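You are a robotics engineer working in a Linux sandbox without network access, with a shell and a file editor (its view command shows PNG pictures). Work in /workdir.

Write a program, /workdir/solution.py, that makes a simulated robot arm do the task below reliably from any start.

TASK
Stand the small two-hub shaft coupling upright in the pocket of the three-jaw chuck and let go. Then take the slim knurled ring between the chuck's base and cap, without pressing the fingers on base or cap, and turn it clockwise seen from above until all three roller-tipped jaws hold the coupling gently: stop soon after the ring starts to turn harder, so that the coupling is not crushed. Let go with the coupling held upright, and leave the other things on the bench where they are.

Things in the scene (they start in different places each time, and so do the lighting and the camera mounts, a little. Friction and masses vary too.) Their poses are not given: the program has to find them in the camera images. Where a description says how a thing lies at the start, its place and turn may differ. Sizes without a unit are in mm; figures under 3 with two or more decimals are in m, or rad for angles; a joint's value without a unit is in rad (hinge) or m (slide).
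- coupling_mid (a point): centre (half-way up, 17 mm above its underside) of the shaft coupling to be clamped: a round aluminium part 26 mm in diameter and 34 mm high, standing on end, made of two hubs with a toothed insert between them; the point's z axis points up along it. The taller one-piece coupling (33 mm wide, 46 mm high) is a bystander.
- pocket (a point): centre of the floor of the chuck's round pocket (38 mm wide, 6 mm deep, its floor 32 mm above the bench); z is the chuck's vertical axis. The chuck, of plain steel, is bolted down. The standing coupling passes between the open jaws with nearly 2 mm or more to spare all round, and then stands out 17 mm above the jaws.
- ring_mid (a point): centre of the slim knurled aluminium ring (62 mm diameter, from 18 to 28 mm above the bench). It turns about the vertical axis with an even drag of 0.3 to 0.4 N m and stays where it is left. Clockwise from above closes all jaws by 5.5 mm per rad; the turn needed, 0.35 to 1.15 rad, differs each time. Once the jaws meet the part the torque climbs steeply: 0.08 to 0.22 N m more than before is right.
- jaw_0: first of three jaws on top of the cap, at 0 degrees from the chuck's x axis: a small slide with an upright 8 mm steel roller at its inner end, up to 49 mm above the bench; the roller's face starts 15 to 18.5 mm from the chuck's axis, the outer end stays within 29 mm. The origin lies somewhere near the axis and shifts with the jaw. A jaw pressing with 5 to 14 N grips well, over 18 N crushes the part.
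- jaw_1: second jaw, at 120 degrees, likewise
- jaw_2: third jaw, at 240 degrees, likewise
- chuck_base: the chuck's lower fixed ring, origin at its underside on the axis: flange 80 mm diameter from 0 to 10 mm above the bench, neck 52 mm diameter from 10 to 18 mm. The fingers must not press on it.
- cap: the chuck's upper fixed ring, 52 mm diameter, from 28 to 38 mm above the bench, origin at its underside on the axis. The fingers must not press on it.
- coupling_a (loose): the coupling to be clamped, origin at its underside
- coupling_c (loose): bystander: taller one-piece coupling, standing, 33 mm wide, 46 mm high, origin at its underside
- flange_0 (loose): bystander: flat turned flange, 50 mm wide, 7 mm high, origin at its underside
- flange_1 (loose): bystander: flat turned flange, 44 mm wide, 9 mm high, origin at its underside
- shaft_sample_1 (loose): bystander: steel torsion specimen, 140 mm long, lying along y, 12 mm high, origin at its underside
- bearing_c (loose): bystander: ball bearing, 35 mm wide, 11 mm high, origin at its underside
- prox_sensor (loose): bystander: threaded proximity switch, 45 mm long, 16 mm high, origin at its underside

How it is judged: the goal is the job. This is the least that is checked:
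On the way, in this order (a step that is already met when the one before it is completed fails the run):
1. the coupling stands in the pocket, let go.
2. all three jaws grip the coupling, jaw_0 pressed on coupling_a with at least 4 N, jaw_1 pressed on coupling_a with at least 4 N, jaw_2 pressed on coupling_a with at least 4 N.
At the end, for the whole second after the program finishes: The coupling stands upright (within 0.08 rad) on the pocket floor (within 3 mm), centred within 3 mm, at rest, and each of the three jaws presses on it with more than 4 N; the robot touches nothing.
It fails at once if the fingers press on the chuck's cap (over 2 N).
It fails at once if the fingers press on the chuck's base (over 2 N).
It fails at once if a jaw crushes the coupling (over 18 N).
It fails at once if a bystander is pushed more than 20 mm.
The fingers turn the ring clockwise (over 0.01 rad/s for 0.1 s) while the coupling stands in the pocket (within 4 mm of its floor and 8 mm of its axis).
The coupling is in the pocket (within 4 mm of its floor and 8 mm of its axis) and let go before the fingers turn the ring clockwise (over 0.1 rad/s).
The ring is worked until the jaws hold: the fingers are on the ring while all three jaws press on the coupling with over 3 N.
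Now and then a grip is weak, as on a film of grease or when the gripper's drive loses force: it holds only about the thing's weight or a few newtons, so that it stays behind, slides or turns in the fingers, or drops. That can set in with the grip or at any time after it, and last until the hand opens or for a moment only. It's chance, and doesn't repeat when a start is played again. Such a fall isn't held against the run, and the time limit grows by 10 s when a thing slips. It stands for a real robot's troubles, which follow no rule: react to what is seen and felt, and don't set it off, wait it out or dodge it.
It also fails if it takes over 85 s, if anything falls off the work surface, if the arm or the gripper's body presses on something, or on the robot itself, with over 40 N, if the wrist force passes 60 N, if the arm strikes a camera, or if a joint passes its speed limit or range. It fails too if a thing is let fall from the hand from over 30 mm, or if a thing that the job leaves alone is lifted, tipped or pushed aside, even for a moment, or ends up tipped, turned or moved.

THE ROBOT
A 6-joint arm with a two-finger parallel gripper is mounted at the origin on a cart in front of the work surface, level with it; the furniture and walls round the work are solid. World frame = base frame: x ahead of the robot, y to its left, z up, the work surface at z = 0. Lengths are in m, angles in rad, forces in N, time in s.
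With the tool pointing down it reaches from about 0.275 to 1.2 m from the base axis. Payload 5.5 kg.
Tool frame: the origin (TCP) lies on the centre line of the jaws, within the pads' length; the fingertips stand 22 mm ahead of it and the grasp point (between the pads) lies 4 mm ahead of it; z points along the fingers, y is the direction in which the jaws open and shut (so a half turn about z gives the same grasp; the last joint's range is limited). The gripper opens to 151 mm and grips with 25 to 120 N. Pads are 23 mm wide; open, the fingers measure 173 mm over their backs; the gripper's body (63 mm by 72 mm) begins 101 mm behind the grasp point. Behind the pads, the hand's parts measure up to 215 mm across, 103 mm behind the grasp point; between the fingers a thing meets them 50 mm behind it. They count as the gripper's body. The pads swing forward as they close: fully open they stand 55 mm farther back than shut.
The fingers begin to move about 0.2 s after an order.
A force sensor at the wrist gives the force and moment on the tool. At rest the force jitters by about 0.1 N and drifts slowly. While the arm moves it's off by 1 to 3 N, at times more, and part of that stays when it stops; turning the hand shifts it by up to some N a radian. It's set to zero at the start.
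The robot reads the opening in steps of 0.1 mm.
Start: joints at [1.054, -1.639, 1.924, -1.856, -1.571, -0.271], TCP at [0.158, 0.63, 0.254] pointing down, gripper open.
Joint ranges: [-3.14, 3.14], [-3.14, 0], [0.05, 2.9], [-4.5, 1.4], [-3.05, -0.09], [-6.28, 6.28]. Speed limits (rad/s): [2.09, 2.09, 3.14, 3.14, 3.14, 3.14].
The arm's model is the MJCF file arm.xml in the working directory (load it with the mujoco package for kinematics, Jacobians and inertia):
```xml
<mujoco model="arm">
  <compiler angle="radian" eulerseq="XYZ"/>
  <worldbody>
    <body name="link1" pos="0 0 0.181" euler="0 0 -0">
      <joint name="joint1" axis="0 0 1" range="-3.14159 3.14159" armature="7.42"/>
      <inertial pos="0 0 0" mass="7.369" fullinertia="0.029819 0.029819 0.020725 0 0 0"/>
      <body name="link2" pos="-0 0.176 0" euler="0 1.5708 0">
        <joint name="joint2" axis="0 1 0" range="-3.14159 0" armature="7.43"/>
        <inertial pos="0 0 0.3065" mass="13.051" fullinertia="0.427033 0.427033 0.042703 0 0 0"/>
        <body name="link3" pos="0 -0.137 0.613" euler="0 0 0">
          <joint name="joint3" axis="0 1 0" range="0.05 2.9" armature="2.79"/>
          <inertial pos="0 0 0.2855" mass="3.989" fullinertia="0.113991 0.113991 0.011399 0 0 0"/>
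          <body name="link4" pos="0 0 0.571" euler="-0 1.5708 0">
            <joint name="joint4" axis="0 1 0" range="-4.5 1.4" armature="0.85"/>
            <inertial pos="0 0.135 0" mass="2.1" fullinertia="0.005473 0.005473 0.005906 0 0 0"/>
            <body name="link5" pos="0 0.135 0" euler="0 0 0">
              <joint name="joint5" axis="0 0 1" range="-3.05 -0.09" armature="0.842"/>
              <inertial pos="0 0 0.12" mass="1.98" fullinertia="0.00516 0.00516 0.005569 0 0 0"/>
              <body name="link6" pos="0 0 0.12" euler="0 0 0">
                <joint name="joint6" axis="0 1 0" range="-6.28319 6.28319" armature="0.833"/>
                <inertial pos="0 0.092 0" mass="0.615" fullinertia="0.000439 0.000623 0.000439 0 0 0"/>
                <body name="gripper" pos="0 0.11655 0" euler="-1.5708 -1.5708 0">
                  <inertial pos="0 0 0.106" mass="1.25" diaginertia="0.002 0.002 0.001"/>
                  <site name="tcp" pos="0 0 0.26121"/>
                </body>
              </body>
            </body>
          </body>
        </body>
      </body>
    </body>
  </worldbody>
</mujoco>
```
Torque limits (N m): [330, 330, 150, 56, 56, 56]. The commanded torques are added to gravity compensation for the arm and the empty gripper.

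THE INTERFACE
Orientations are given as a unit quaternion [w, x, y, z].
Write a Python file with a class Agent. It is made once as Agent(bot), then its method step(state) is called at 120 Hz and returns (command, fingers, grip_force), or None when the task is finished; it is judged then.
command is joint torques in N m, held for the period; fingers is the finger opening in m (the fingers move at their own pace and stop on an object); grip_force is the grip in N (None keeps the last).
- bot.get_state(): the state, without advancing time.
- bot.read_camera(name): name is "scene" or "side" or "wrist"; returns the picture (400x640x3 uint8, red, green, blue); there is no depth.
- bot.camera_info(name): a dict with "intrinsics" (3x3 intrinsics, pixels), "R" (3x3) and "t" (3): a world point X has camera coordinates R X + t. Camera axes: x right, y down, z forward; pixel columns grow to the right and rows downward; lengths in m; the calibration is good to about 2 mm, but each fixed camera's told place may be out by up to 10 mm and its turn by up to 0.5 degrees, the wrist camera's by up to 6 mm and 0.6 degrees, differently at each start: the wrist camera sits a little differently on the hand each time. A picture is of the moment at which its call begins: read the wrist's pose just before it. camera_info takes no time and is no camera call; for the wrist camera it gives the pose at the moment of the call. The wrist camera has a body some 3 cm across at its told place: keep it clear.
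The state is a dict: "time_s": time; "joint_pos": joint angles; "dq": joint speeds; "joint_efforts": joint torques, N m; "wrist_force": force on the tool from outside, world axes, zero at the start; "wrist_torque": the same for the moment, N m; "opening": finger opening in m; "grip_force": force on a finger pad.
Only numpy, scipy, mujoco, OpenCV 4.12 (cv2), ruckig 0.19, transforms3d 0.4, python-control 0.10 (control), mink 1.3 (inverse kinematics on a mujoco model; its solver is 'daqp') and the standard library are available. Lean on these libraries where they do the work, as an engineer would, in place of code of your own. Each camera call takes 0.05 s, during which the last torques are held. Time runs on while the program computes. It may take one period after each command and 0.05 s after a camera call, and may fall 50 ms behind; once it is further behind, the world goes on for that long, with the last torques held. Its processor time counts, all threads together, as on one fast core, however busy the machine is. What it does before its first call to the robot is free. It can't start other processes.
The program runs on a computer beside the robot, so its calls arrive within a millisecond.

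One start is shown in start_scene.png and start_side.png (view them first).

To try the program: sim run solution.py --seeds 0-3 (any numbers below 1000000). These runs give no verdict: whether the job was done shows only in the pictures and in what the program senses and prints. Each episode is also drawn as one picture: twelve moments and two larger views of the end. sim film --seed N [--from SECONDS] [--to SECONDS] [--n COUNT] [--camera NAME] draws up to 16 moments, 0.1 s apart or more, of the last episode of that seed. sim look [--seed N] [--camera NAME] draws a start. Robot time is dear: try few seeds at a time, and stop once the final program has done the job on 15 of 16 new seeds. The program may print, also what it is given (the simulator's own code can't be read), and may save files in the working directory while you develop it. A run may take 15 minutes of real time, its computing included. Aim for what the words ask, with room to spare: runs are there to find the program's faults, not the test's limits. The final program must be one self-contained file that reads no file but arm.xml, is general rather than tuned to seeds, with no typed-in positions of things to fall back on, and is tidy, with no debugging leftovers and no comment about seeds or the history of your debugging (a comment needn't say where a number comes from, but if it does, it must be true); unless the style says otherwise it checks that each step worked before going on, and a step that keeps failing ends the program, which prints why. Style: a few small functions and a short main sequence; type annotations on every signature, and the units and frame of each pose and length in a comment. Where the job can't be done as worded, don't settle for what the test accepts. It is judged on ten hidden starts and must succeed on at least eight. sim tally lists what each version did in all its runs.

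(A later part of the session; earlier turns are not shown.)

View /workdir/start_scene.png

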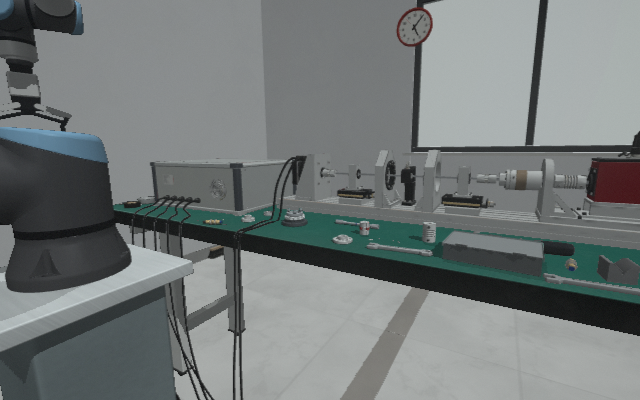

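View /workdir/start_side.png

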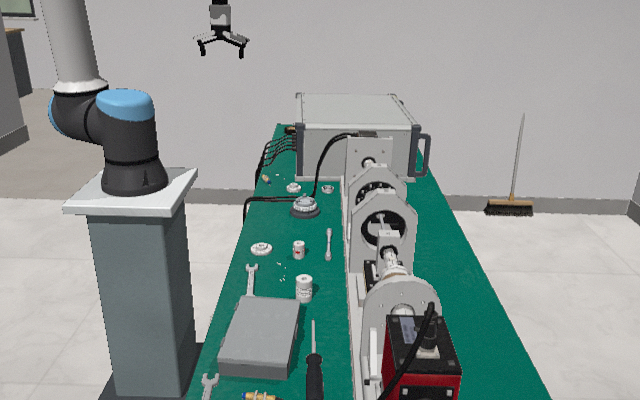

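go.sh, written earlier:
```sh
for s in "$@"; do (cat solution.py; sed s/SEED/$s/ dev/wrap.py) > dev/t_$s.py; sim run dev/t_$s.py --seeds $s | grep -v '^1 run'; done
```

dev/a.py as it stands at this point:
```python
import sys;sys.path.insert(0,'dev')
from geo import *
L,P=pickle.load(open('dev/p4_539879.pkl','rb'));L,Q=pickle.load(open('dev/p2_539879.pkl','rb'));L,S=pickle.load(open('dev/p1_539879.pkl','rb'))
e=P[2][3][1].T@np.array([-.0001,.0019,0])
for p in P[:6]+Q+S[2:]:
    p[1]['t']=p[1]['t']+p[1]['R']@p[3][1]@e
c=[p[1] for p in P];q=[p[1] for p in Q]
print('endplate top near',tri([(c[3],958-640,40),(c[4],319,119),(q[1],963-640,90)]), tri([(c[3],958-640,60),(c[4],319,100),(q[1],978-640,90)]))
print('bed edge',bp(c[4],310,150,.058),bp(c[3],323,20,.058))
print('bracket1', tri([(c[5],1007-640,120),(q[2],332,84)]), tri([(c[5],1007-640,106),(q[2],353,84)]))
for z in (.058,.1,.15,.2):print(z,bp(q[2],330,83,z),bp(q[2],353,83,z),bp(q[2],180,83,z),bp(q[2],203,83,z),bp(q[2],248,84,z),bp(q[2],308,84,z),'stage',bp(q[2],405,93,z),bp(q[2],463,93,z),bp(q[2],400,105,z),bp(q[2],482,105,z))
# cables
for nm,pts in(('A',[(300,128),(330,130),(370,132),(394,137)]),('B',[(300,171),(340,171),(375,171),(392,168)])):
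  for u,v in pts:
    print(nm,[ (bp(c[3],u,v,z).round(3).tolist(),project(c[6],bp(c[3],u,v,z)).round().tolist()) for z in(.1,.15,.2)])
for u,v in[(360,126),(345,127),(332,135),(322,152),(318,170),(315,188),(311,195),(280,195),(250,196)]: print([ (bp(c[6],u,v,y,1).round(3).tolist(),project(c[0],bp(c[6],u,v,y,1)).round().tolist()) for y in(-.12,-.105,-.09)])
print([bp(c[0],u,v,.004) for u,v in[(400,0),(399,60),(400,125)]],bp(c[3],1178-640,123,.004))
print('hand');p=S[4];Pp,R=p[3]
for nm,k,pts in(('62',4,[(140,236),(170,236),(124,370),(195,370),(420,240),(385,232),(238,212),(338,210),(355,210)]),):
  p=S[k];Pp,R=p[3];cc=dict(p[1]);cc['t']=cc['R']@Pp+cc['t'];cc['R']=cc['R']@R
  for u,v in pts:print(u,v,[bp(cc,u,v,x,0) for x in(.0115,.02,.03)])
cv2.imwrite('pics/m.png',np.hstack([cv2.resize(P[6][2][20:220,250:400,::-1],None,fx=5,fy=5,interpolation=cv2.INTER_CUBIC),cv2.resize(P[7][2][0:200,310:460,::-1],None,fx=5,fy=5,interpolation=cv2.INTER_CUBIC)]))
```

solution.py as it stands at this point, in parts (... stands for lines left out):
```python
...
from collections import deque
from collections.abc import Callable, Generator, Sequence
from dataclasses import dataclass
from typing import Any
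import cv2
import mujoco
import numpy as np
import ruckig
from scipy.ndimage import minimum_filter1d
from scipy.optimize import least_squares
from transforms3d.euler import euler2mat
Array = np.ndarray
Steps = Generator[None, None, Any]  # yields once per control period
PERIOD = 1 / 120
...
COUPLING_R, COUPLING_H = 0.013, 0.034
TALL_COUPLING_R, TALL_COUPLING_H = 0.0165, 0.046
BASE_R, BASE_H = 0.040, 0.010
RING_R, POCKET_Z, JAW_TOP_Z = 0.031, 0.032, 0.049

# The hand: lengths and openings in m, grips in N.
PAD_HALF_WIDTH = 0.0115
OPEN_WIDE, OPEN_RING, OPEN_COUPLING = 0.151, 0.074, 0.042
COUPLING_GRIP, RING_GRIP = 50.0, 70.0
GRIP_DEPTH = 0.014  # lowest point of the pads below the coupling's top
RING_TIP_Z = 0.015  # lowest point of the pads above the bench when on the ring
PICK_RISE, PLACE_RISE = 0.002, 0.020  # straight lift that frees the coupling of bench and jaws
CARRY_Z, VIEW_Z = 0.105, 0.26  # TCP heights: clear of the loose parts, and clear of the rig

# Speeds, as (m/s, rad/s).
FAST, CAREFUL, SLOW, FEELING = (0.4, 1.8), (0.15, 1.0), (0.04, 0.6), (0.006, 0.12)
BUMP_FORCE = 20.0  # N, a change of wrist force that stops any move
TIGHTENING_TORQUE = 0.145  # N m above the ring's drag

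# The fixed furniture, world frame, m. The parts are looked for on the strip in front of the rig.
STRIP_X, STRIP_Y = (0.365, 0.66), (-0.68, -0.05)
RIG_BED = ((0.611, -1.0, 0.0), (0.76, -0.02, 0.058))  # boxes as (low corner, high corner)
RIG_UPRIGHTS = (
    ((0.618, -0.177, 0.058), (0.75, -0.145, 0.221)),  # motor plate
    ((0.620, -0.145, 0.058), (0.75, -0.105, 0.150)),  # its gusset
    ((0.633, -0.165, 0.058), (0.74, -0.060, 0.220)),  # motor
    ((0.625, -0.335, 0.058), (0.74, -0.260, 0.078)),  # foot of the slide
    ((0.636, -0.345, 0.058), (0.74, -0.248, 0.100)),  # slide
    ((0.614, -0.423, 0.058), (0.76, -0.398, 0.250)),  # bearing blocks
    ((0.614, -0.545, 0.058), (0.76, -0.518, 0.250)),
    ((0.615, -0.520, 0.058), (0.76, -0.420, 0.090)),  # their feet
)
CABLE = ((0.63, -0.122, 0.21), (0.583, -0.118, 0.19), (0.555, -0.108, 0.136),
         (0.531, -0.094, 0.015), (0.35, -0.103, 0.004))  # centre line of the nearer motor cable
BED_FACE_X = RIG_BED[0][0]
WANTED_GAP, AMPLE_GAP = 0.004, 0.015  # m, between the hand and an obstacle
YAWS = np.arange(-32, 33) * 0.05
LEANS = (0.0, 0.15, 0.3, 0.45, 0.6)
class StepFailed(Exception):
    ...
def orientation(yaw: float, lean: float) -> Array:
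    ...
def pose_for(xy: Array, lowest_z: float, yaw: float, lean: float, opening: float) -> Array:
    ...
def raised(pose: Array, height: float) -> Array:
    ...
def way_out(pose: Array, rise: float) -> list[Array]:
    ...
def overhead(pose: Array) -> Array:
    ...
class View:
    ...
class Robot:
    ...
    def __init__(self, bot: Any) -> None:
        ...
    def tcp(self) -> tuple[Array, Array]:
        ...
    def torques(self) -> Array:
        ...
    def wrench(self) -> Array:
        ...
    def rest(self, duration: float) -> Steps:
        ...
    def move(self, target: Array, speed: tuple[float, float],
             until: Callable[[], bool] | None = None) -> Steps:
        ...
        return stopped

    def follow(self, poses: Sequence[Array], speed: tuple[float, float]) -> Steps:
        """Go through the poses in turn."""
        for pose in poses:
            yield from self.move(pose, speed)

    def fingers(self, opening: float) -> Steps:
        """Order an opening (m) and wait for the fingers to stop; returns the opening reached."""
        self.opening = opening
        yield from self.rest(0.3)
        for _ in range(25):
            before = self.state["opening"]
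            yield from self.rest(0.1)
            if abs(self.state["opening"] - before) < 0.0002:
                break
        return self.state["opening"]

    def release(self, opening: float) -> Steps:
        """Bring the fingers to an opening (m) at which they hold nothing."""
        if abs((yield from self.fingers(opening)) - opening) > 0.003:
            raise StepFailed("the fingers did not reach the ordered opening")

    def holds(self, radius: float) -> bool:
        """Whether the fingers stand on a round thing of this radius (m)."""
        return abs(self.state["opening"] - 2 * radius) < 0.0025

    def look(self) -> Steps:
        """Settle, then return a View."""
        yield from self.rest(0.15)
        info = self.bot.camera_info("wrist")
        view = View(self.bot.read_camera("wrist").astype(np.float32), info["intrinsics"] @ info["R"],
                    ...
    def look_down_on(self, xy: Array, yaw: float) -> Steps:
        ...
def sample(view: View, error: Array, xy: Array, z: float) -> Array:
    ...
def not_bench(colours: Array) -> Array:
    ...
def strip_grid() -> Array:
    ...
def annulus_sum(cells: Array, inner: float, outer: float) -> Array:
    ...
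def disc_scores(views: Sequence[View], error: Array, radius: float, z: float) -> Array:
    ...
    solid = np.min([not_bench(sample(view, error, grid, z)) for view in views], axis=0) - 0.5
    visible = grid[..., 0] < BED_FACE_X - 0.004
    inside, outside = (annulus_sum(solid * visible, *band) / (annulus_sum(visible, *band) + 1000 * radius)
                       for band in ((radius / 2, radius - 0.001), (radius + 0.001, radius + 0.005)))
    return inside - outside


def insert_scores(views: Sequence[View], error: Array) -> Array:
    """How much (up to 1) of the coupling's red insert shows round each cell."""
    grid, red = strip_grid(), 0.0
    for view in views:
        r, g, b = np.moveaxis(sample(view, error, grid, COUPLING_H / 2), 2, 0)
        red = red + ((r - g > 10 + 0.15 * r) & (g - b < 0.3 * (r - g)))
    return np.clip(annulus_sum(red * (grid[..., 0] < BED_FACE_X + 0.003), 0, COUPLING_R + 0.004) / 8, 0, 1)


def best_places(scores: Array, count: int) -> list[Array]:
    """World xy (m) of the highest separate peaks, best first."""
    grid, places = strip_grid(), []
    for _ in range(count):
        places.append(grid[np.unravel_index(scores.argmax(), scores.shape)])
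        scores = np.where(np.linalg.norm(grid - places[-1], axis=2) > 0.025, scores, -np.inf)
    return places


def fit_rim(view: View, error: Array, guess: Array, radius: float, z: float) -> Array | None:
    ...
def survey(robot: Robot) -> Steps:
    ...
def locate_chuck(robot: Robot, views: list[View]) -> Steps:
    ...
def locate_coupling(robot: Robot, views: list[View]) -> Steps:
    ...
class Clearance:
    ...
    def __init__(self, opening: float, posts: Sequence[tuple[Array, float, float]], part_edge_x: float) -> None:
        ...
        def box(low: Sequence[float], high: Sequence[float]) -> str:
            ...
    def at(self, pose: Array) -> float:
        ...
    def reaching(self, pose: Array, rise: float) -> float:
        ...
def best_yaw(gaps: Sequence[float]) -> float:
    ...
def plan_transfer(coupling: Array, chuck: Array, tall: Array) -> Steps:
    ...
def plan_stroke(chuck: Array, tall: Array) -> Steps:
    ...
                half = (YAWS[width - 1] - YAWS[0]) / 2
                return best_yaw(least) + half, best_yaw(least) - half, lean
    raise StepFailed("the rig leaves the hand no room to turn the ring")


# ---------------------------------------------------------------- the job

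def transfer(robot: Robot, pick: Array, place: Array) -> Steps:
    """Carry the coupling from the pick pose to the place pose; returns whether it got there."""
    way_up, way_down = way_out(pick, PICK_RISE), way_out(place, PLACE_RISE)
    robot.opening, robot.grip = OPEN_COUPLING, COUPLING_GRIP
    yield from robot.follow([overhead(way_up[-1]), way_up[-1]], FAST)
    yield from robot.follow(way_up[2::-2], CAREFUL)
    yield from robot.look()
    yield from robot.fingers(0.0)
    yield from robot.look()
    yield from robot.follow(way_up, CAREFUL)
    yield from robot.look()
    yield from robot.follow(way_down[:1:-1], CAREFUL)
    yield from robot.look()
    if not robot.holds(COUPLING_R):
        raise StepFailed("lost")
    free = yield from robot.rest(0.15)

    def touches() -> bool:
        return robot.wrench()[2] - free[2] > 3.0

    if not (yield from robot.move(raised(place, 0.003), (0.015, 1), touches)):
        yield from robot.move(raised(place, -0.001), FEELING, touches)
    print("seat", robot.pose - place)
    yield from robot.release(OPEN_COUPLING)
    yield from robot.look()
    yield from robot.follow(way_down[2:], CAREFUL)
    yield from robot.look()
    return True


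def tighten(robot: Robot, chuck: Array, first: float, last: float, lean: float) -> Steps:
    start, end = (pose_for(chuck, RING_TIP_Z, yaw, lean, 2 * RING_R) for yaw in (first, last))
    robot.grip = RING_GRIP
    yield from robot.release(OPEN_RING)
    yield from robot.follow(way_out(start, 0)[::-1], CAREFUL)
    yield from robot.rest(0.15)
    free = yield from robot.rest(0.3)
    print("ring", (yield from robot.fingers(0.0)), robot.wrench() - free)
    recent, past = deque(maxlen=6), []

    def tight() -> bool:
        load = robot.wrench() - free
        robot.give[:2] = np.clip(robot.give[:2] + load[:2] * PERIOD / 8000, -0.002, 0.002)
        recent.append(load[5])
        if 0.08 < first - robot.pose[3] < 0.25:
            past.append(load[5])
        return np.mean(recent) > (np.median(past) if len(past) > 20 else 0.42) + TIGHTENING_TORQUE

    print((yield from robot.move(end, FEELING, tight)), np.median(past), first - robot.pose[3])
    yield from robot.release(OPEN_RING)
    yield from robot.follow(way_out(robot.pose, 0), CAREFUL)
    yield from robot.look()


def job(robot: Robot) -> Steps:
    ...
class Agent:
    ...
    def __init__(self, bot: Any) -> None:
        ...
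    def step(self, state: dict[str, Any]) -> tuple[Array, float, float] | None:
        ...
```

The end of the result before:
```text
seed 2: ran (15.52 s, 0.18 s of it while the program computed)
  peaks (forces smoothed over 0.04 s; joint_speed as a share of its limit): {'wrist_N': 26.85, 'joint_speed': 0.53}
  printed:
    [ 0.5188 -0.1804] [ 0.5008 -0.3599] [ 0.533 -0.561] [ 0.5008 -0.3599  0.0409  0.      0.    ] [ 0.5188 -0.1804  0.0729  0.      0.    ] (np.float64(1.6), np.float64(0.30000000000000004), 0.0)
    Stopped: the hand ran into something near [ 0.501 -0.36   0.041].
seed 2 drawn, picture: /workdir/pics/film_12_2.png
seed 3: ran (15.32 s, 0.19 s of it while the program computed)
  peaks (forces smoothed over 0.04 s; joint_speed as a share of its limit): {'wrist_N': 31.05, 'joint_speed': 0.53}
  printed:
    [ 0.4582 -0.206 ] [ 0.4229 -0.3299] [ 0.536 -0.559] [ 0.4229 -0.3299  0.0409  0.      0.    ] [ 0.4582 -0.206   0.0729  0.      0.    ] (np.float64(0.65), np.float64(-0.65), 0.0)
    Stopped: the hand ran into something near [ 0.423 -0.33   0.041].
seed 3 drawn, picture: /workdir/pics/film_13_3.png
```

```bash
cd /workdir; cat > dev/pl.py <<'E'
import sys,pickle,numpy as np,matplotlib.pyplot as plt
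S=sys.argv[1].split(',');t0,t1=map(float,sys.argv[2:4])
f,A=plt.subplots(6,len(S),figsize=(max(12,7*len(S)),12),squeeze=False,sharex='col')
for s,a in zip(S,A.T):
    L=pickle.load(open(f'dev/r_{s}.pkl','rb'))[0];L=L[(L[:,0]>t0)&(L[:,0]<t1)];t=L[:,0]
    a[0].plot(t,L[:,6:9]);a[0].set_title(f'{s} F');a[1].plot(t,L[:,9:11]);a[2].plot(t,L[:,11]);a[2].set_title('Tz')
    a[3].plot(t,L[:,12]*1e3,t,L[:,13],t,L[:,3]*1e3);a[3].set_ylim(0,130);a[4].plot(t,(L[:,18:21]-L[:,1:4])*1e3);a[4].set_ylim(-1.5,1.5);a[5].plot(t,L[:,4:6])
    for x in a:x.grid()
plt.tight_layout();plt.savefig('pics/m.png',dpi=80)
E
python dev/pl.py 2,3 12 20
```

View /workdir/pics/m.png

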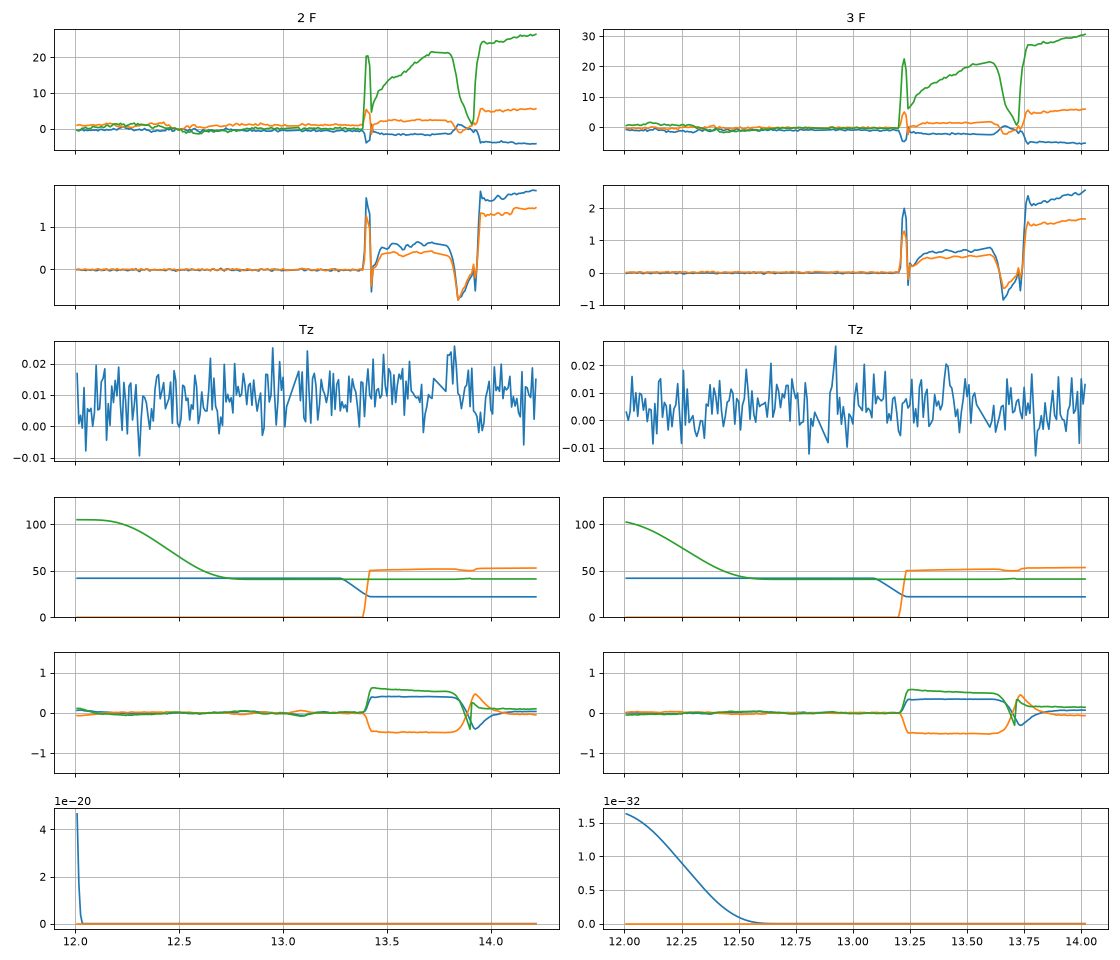

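```bash
cd /workdir; python - <<'E'
s=open('solution.py').read()
s=s.replace('''    def holds(self, radius: float) -> bool:
        """Whether the fingers stand on a round thing of this radius (m)."""
        return abs(self.state["opening"] - 2 * radius) < 0.0025
''','''    def give_way(self, free: Array) -> None:
        """Let the hand drift for one period with the force it feels beyond the free wrench."""
        force = (self.wrench() - free)[:3]
        drift = (force - np.clip(force, -0.7, 0.7)) / 1500  # m/s, with a dead band for noise
        self.give = np.clip(self.give + drift * PERIOD, -0.0025, 0.0025)

    def grasp(self, radius: float, grip: float) -> Steps:
        """Close gently (grip in N) on a round thing (radius in m); returns the wrench before."""
        self.grip = grip
        yield from self.rest(0.1)
        free = yield from self.rest(0.2)
        for time in np.arange(0, 1.2, PERIOD):
            self.opening = 2 * radius + 0.003 - 0.012 * time if time < 0.8 else 0.0
            self.give_way(free)
            yield
        return free

    def holds(self, radius: float) -> bool:
        """Whether the fingers, which flex a little, stand on a round thing of this radius (m)."""
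        return -0.007 < self.state["opening"] - 2 * radius < 0.002
''')
s=s.replace("= 50.0, 70.0","= 35.0, 45.0")
s=s.replace("    yield from robot.fingers(0.0)\n","    yield from robot.grasp(COUPLING_R, COUPLING_GRIP)\n")
s=s.replace('''    yield from robot.rest(0.15)
    free = yield from robot.rest(0.3)
    print("ring", (yield from robot.fingers(0.0)), robot.wrench() - free)
''','''    free = yield from robot.grasp(RING_R, RING_GRIP)
''')
s=s.replace("robot.give[:2] = np.clip(robot.give[:2] + load[:2] * PERIOD / 8000, -0.002, 0.002)","robot.give_way(free)")
s=s.replace('''ordered opening")
''','''ordered opening")
        self.give = np.zeros(3)
''')
open('solution.py','w').write(s)
E
cat > dev/vw.py <<'E'
import sys,pickle,numpy as np,cv2
R=[]
for s in sys.argv[1].split(','):
    V=pickle.load(open(f'dev/r_{s}.pkl','rb'))[1][int(sys.argv[2]):]
    R+=[cv2.putText(cv2.resize(v[1][120:300,200:380,::-1],None,fx=2.3,fy=2.3,interpolation=cv2.INTER_CUBIC),f'{s} {v[0]:.1f}',(3,20),0,.7,(0,255,255),2) for v in V]
while len(R)%4:R.append(R[0]*0)
cv2.imwrite('pics/v.png',np.vstack([np.hstack(R[i:i+4]) for i in range(0,len(R),4)]))
E
bash dev/go.sh 2 3; python dev/pl.py 2,3 12 50; python dev/vw.py 2,3 5
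```

View /workdir/pics/m.png

View /workdir/pics/v.png

```text
seed 2: ran (34.78 s, 0.22 s of it while the program computed)
  peaks (forces smoothed over 0.04 s; joint_speed as a share of its limit): {'wrist_N': 6.5, 'joint_speed': 0.53}
  printed:
    [ 0.5188 -0.1804] [ 0.5008 -0.3599] [ 0.533 -0.561] [ 0.5008 -0.3599  0.0409  0.      0.    ] [ 0.5188 -0.1804  0.0729  0.      0.    ] (np.float64(1.6), np.float64(0.30000000000000004), 0.0)
    seat [0. 0. 0. 0. 0.]
    True 0.3856411573334881 0.4950000000000001
seed 2 drawn, picture: /workdir/pics/film_14_2.png
seed 3: ran (36.78 s, 0.19 s of it while the program computed)
  peaks (forces smoothed over 0.04 s; joint_speed as a share of its limit): {'wrist_N': 6.93, 'joint_speed': 0.53}
  printed:
    [ 0.4582 -0.206 ] [ 0.4229 -0.3299] [ 0.536 -0.559] [ 0.4229 -0.3299  0.0409  0.      0.    ] [ 0.4582 -0.206   0.0729  0.      0.    ] (np.float64(0.65), np.float64(-0.65), 0.0)
    seat [ 0.  0.  0. -0.  0.]
    True 0.38454141839166545 0.9179999999999997
seed 3 drawn, picture: /workdir/pics/film_15_3.png
```

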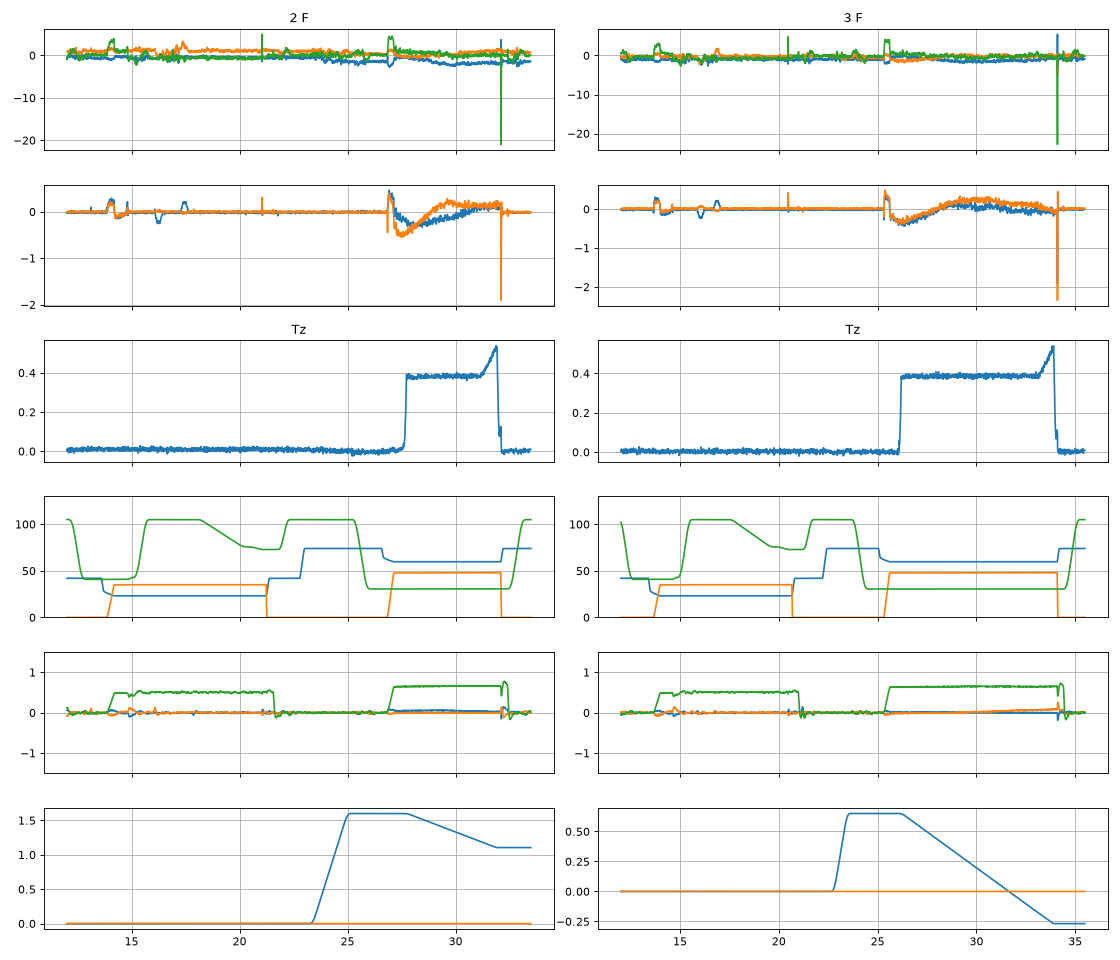

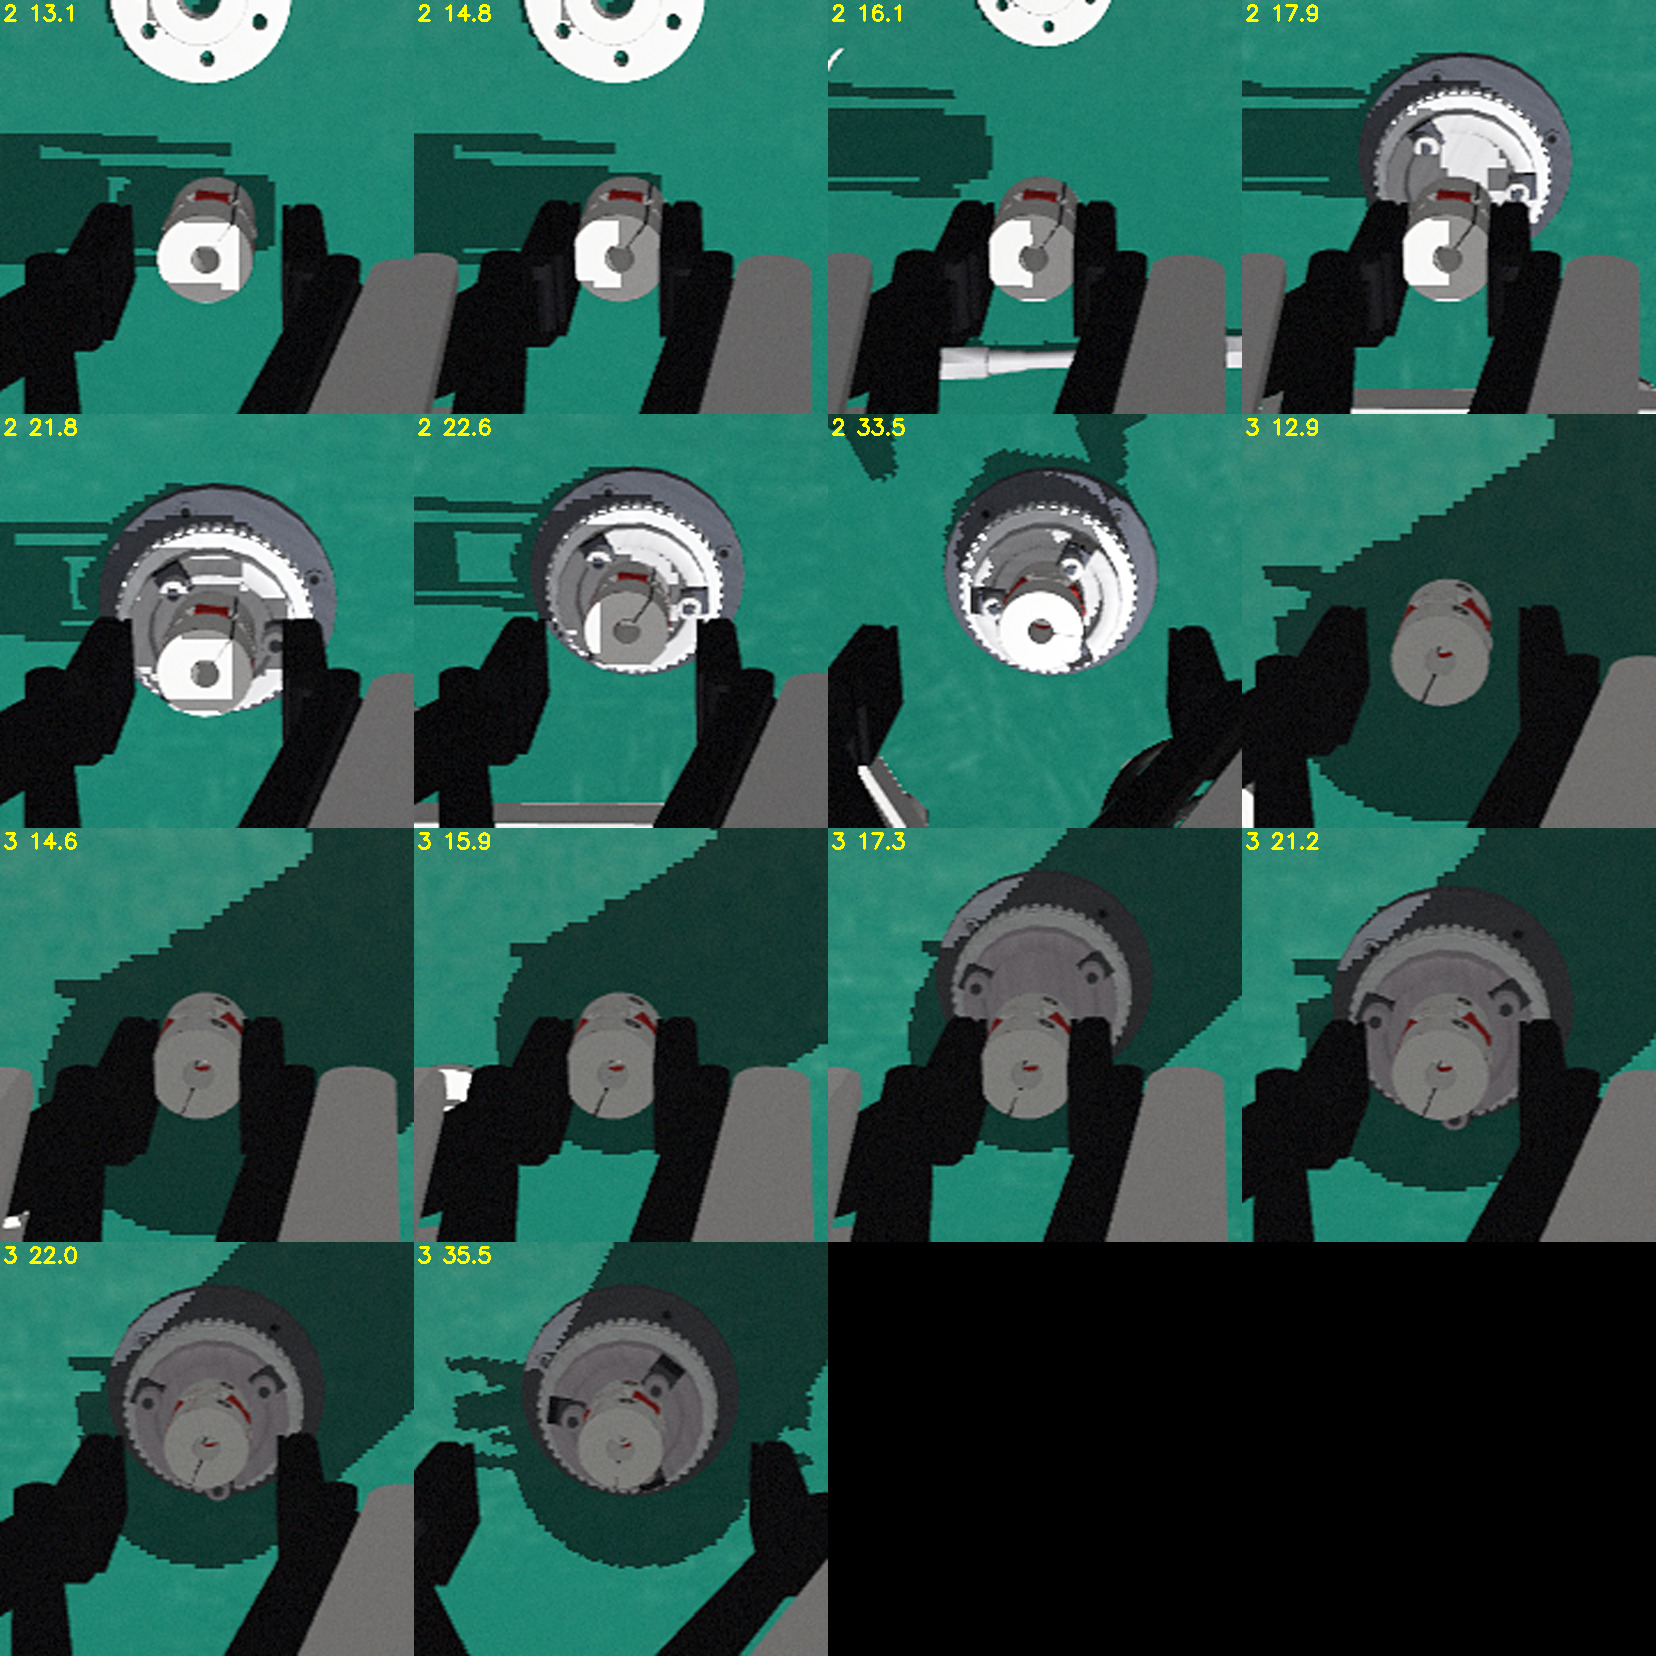

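```bash
cd /workdir; python - <<'E'
s=open('solution.py').read()
def between(a,b,new):
    global s
    i=s.index(a);j=s.index(b,i);s=s[:i]+new+s[j:]
between('    def fingers(','    def give_way','''    def set_fingers(self, opening: float) -> Steps:
        """Bring the empty fingers to an opening (m)."""
        self.opening, deadline = opening, self.state["time_s"] + 3.0
        while abs(self.state["opening"] - opening) > 0.001:
            if self.state["time_s"] > deadline:
                raise StepFailed("the fingers did not reach the ordered opening")
            yield

''')
s=s.replace('''    def holds(self''','''    def let_go(self, opening: float, free: Array) -> Steps:
        """Ease the grip off, giving way to the contact, then open to the given width (m)."""
        held = self.state["opening"]
        for time in np.arange(0, 0.6, PERIOD):
            self.opening = held + 0.012 * time
            self.give_way(free)
            yield
        yield from self.set_fingers(opening)
        self.pose, self.give = self.pose + np.r_[self.give, 0, 0], np.zeros(3)

    def holds(self''')
s=s.replace("(0.15, 1.0), (0.04, 0.6)","(0.2, 1.2), (0.07, 0.8)")
between('def insert_scores','def best_places','''def is_red(colours: Array) -> Array:
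    """True on the coupling's red insert."""
    r, g, b = np.moveaxis(colours, 2, 0)
    return (r - g > 10 + 0.15 * r) & (g - b < 0.3 * (r - g))


def insert_scores(views: Sequence[View], error: Array) -> Array:
    """How much (up to 1) of the coupling's red insert shows round each cell."""
    grid = strip_grid()
    red = sum(is_red(sample(view, error, grid, COUPLING_H / 2)) for view in views)
    return np.clip(annulus_sum(red * (grid[..., 0] < BED_FACE_X + 0.003), 0, COUPLING_R + 0.004) / 8, 0, 1)


def stands_in_pocket(view: View, error: Array, chuck: Array) -> bool:
    """Whether the insert shows where it must with the coupling upright on the axis (world xy, m)."""
    offsets = np.dstack(np.mgrid[-0.03:0.03:0.0005, -0.03:0.03:0.0005])
    red = is_red(sample(view, error, chuck + offsets, POCKET_Z + COUPLING_H / 2))
    radii = np.linalg.norm(offsets[red], axis=1)
    print("pocket", len(radii), len(radii) and np.percentile(radii, [25, 50, 75]))
    return len(radii) >= 10 and abs(np.percentile(radii, 75) - COUPLING_R) < 0.004


''')
between('def transfer(','class Agent','''def approach(robot: Robot, pose: Array, opening: float) -> Steps:
    """Come down from overhead to a working pose with the fingers at an opening (m)."""
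    _, _, backed, outer = way_out(pose, 0.0)
    robot.opening = opening
    yield from robot.move(overhead(outer), FAST)
    yield from robot.set_fingers(opening)
    yield from robot.follow([outer, backed], CAREFUL)
    yield from robot.move(pose, SLOW)


def withdraw(robot: Robot) -> Steps:
    """Take the empty hand back overhead."""
    way = way_out(robot.pose, 0.0)
    yield from robot.follow(way, CAREFUL)
    yield from robot.move(overhead(way[-1]), FAST)


def set_down(robot: Robot, pose: Array) -> Steps:
    """Lower the held coupling to about this pose until it is felt to rest, and let go."""
    yield from robot.rest(0.1)
    free = yield from robot.rest(0.1)

    def rests() -> bool:
        return robot.wrench()[2] - free[2] > 3.0

    if not (yield from robot.move(raised(pose, 0.002), LOWERING, rests)):
        yield from robot.move(raised(pose, -0.0015), FEELING, rests)
    print("seat", robot.state["time_s"], (robot.pose - pose)[2], robot.state["opening"], robot.state["grip_force"])
    yield from robot.let_go(OPEN_COUPLING, free)


def transfer(robot: Robot, pick: Array, place: Array) -> Steps:
    """Carry the coupling from one pose to the other; returns whether it stayed in the hand."""
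    def lost() -> bool:
        return not robot.holds(COUPLING_R)

    yield from approach(robot, pick, OPEN_COUPLING)
    yield from robot.grasp(COUPLING_R, COUPLING_GRIP)
    for pose in way_out(pick, PICK_RISE) + way_out(place, PLACE_RISE)[:0:-1]:
        yield from robot.move(pose, CAREFUL)
        if lost():
            print("lost", robot.state["time_s"])
            yield from robot.let_go(OPEN_COUPLING, robot.wrench())
            return False
    yield from set_down(robot, place)
    return True


def load_chuck(robot: Robot, views: list[View], chuck: Array, tall: Array) -> Steps:
    """Stand the coupling in the pocket; chuck and tall coupling are world xy, m."""
    for _ in range(3):
        coupling = yield from locate_coupling(robot, views)
        pick, place = yield from plan_transfer(coupling, chuck, tall)
        print(chuck, coupling, tall, pick, place)
        if (yield from transfer(robot, pick, place)):
            if stands_in_pocket((yield from robot.look()), robot.camera_error, chuck):
                yield from withdraw(robot)
                return
        yield from withdraw(robot)
        views = yield from survey(robot)
    raise StepFailed("the coupling could not be stood in the pocket")


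class RingFeel:
    """Follows the ring's torque (N m) over all strokes, and learns its drag at the start."""

    def __init__(self) -> None:
        self.turning: list[float] = []  # one torque for each period in which the ring turned
        self.tight = False

    def watcher(self, robot: Robot, free: Array) -> Callable[[], bool]:
        """A test for each period of one stroke: true once the ring is tight or the fingers slip."""
        recent, first_yaw = deque(maxlen=13), robot.pose[3]
        free_periods = int(FREE_TURN / (FEELING[1] * PERIOD))

        def stroke_ends() -> bool:
            robot.give_way(free)
            # Forces at the fingertips have no moment about the hand's own axis.
            axis = orientation(*robot.pose[3:])[:, 2]
            recent.append((robot.wrench() - free)[3:] @ axis / axis[2])
            torque = np.median(recent)
            if torque < LEAST_DRAG:
                return first_yaw - robot.pose[3] > 0.06
            self.turning.append(torque)
            if len(self.turning) > free_periods:
                self.tight = torque > np.median(self.turning[:free_periods]) + TIGHTENING_TORQUE
            return self.tight

        return stroke_ends


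def tighten(robot: Robot, chuck: Array, tall: Array) -> Steps:
    """Turn the ring clockwise until it gets harder, taking it anew as often as needed."""
    first, last, lean = yield from plan_stroke(chuck, tall)
    start, end = (pose_for(chuck, RING_TIP_Z, yaw, lean, 2 * RING_R) for yaw in (first, last))
    yield from approach(robot, start, OPEN_RING)
    feel = RingFeel()
    for _ in range(int(LONGEST_TURN / (first - last)) + 4):
        yield from robot.move(start, SLOW)
        free = yield from robot.grasp(RING_R, RING_GRIP)
        if robot.holds(RING_R):
            yield from robot.move(end, FEELING, feel.watcher(robot, free))
        print("stroke", np.round([first, last, lean, robot.pose[3], len(feel.turning) / 1000, np.median(feel.turning[:250] or [0]), (feel.turning or [0])[-1], robot.state["grip_force"]], 3), robot.give)
        yield from robot.let_go(OPEN_RING, free)
        if feel.tight:
            break
    yield from robot.follow(way_out(robot.pose, 0.0)[:3], SLOW)
    if not feel.tight:
        raise StepFailed("the ring never turned harder, so the jaws do not hold the coupling")


def job(robot: Robot) -> Steps:
    """The main sequence."""
    views = yield from survey(robot)
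    chuck = yield from locate_chuck(robot, views)
    tall = best_places(disc_scores(views, robot.camera_error, TALL_COUPLING_R, TALL_COUPLING_H), 1)[0]
    yield from load_chuck(robot, views, chuck, tall)
    yield from tighten(robot, chuck, tall)
    if not stands_in_pocket((yield from robot.look()), robot.camera_error, chuck):
        raise StepFailed("the ring is tight but the coupling is not seen upright in the chuck")
    print("The coupling is clamped.")


''')
s=s.replace("BUMP_FORCE =","LOWERING = (0.015, 0.12)\nBUMP_FORCE =")
s=s.replace("TIGHTENING_TORQUE = 0.145  # N m above the ring's drag\n","""
# The ring.
TIGHTENING_TORQUE = 0.14  # N m above its drag
LEAST_DRAG = 0.25  # N m, below which it is not turning
FREE_TURN, LONGEST_TURN = 0.25, 1.4  # rad: surely before the jaws meet the part, and surely after
""")
open('solution.py','w').write(s)
E
cat > dev/off.py <<'E'
import sys,pickle,glob,time;sys.path.insert(0,'.')
from solution import *
np.set_printoptions(precision=4,suppress=True,linewidth=160)
def run(g):
    try:
        while 1:next(g)
    except StopIteration as e:return e.value
    except StepFailed as e:return None
if __name__=='__main__':
  for f in sorted(glob.glob('dev/p4_*')):
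    L,P=pickle.load(open(f,'rb'));V=[View(p[2].astype('f4'),p[1]['intrinsics']@p[1]['R'],-p[1]['R'].T@p[1]['t'],p[3][1]) for p in P];z=np.zeros(3)
    g=best_places(disc_scores(V[:2],z,BASE_R,BASE_H),1)[0];a,b=[fit_rim(V[k],z,g,BASE_R,BASE_H) for k in(3,4)];e=V[3].hand.T@np.r_[(a-b)/2,0]
    D=disc_scores(V[:2],e,COUPLING_R,COUPLING_H);I=insert_scores(V[:2],e);I2=insert_scores(V[:2]+V[3:5],e)
    ix=lambda p:tuple(np.round((p-[STRIP_X[0],STRIP_Y[0]])*1e3).astype(int))
    print(f,(a+b)/2,[np.r_[p,D[ix(p)],I[ix(p)],I2[ix(p)]] for p in best_places(D+I2,3)],best_places(disc_scores(V[:2],e,.0165,.046),1))
  tall=np.array([.53,-.56])
  for y in(-.152,-.18,-.22,-.26,-.32,-.40):
    print(y,[np.round(run(plan_stroke(np.array([x,y]),tall)) or 0,2).tolist() for x in(.56,.575,.585,.595,.605,.617)])
  for c in([.603,-.358],[.621,-.3],[.6,-.41],[.615,-.41]):
    t=time.time();p=run(plan_transfer(np.array(c),np.array([.45,-.3]),tall));print(c,p,Clearance(.042,[],1).reaching(p[0],.002),time.time()-t)
E
python dev/off.py
```

```text
dev/p4_539714.pkl [ 0.4368 -0.2033] [array([ 0.543 , -0.402 ,  0.9473,  1.    ,  1.    ]), array([ 0.537 , -0.374 , -0.0348,  0.375 ,  1.    ]), array([ 0.516 , -0.41  , -0.0605,  0.75  ,  1.    ])] [array([ 0.482, -0.524])]
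dev/p4_539879.pkl [ 0.6177 -0.1523] [array([ 0.56 , -0.368,  0.944,  1.   ,  1.   ]), array([ 0.585 , -0.351 , -0.0146,  0.125 ,  1.    ]), array([ 0.532 , -0.361 , -0.0553,  1.    ,  1.    ])] [array([ 0.532, -0.534])]
dev/p4_542525.pkl [ 0.5722 -0.4129] [array([ 0.462 , -0.408 ,  0.9257,  1.    ,  1.    ]), array([ 0.491 , -0.401 , -0.0013,  0.375 ,  1.    ]), array([ 0.439 , -0.426 , -0.0425,  1.    ,  1.    ])] [array([ 0.521, -0.516])]
dev/p4_552825.pkl [ 0.4488 -0.2785] [array([ 0.453 , -0.427 ,  0.8996,  1.    ,  1.    ]), array([ 0.481 , -0.42  , -0.0258,  0.875 ,  1.    ]), array([ 0.425, -0.42 , -0.043,  0.875,  1.   ])] [array([ 0.55 , -0.523])]
dev/p4_558832.pkl [ 0.4308 -0.3245] [array([ 0.614 , -0.295 ,  0.6406,  1.    ,  1.    ]), array([ 0.616 , -0.32  ,  0.5967,  0.875 ,  1.    ]), array([ 0.615 , -0.27  ,  0.4554,  0.625 ,  1.    ])] [array([ 0.531, -0.558])]
dev/p4_567975.pkl [ 0.4614 -0.3358] [array([ 0.602, -0.359,  0.8  ,  1.   ,  1.   ]), array([ 0.615 , -0.383 ,  0.5899,  1.    ,  1.    ]), array([ 0.598 , -0.332 ,  0.0393,  1.    ,  1.    ])] [array([ 0.512, -0.526])]
-0.152 [[0.85, 0.55, 0.45], [0.95, 0.75, 0.45], [0.95, 0.75, 0.6], 0, 0, 0]
-0.18 [[0.7, 0.5, 0.15], [1.05, 0.55, 0.15], [0.8, 0.6, 0.15], [0.45, 0.25, 0.6], 0, 0]
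-0.22 [[0.6, -0.5, 0.0], [0.3, -0.1, 0.0], [0.35, -0.15, 0.15], [0.2, -0.1, 0.15], [0.15, -0.05, 0.3], [0.15, -0.05, 0.6]]
-0.26 [[0.6, -0.6, 0.0], [0.35, -0.75, 0.0], [0.15, -0.55, 0.0], [0.05, -0.25, 0.0], [0.15, -0.15, 0.3], [0.05, -0.15, 0.45]]
-0.32 [[0.6, -0.6, 0.0], [0.7, -0.3, 0.0], [0.45, -0.15, 0.0], [0.25, -0.05, 0.0], [0.1, -0.2, 0.3], [0.05, -0.15, 0.6]]
-0.4 [[0.45, -0.55, 0.0], [0.1, -0.3, 0.0], [0.15, -0.35, 0.15], [0.1, -0.3, 0.3], [0.15, -0.25, 0.45], [-0.0, -0.2, 0.6]]
[0.603, -0.358] [array([ 0.5999, -0.3574,  0.0423, -0.2   ,  0.15  ]), array([ 0.4469, -0.3   ,  0.0743,  0.    ,  0.15  ])] 0.004698520102524195 0.11604928970336914
[0.621, -0.3] [array([ 0.6092, -0.3   ,  0.0437,  0.    ,  0.6   ]), array([ 0.4382, -0.3   ,  0.0757,  0.    ,  0.6   ])] 0.0084620285901008 0.2679116725921631
[0.6, -0.41] [array([ 0.5938, -0.41  ,  0.0433,  0.    ,  0.3   ]), array([ 0.4438, -0.3   ,  0.0753,  0.    ,  0.3   ])] 0.011313314255202909 0.21401262283325195
[0.615, -0.41] [array([ 0.6038, -0.4065,  0.0437, -0.3   ,  0.6   ]), array([ 0.4382, -0.3   ,  0.0757,  0.    ,  0.6   ])] 0.009713374844327424 0.4107859134674072
```

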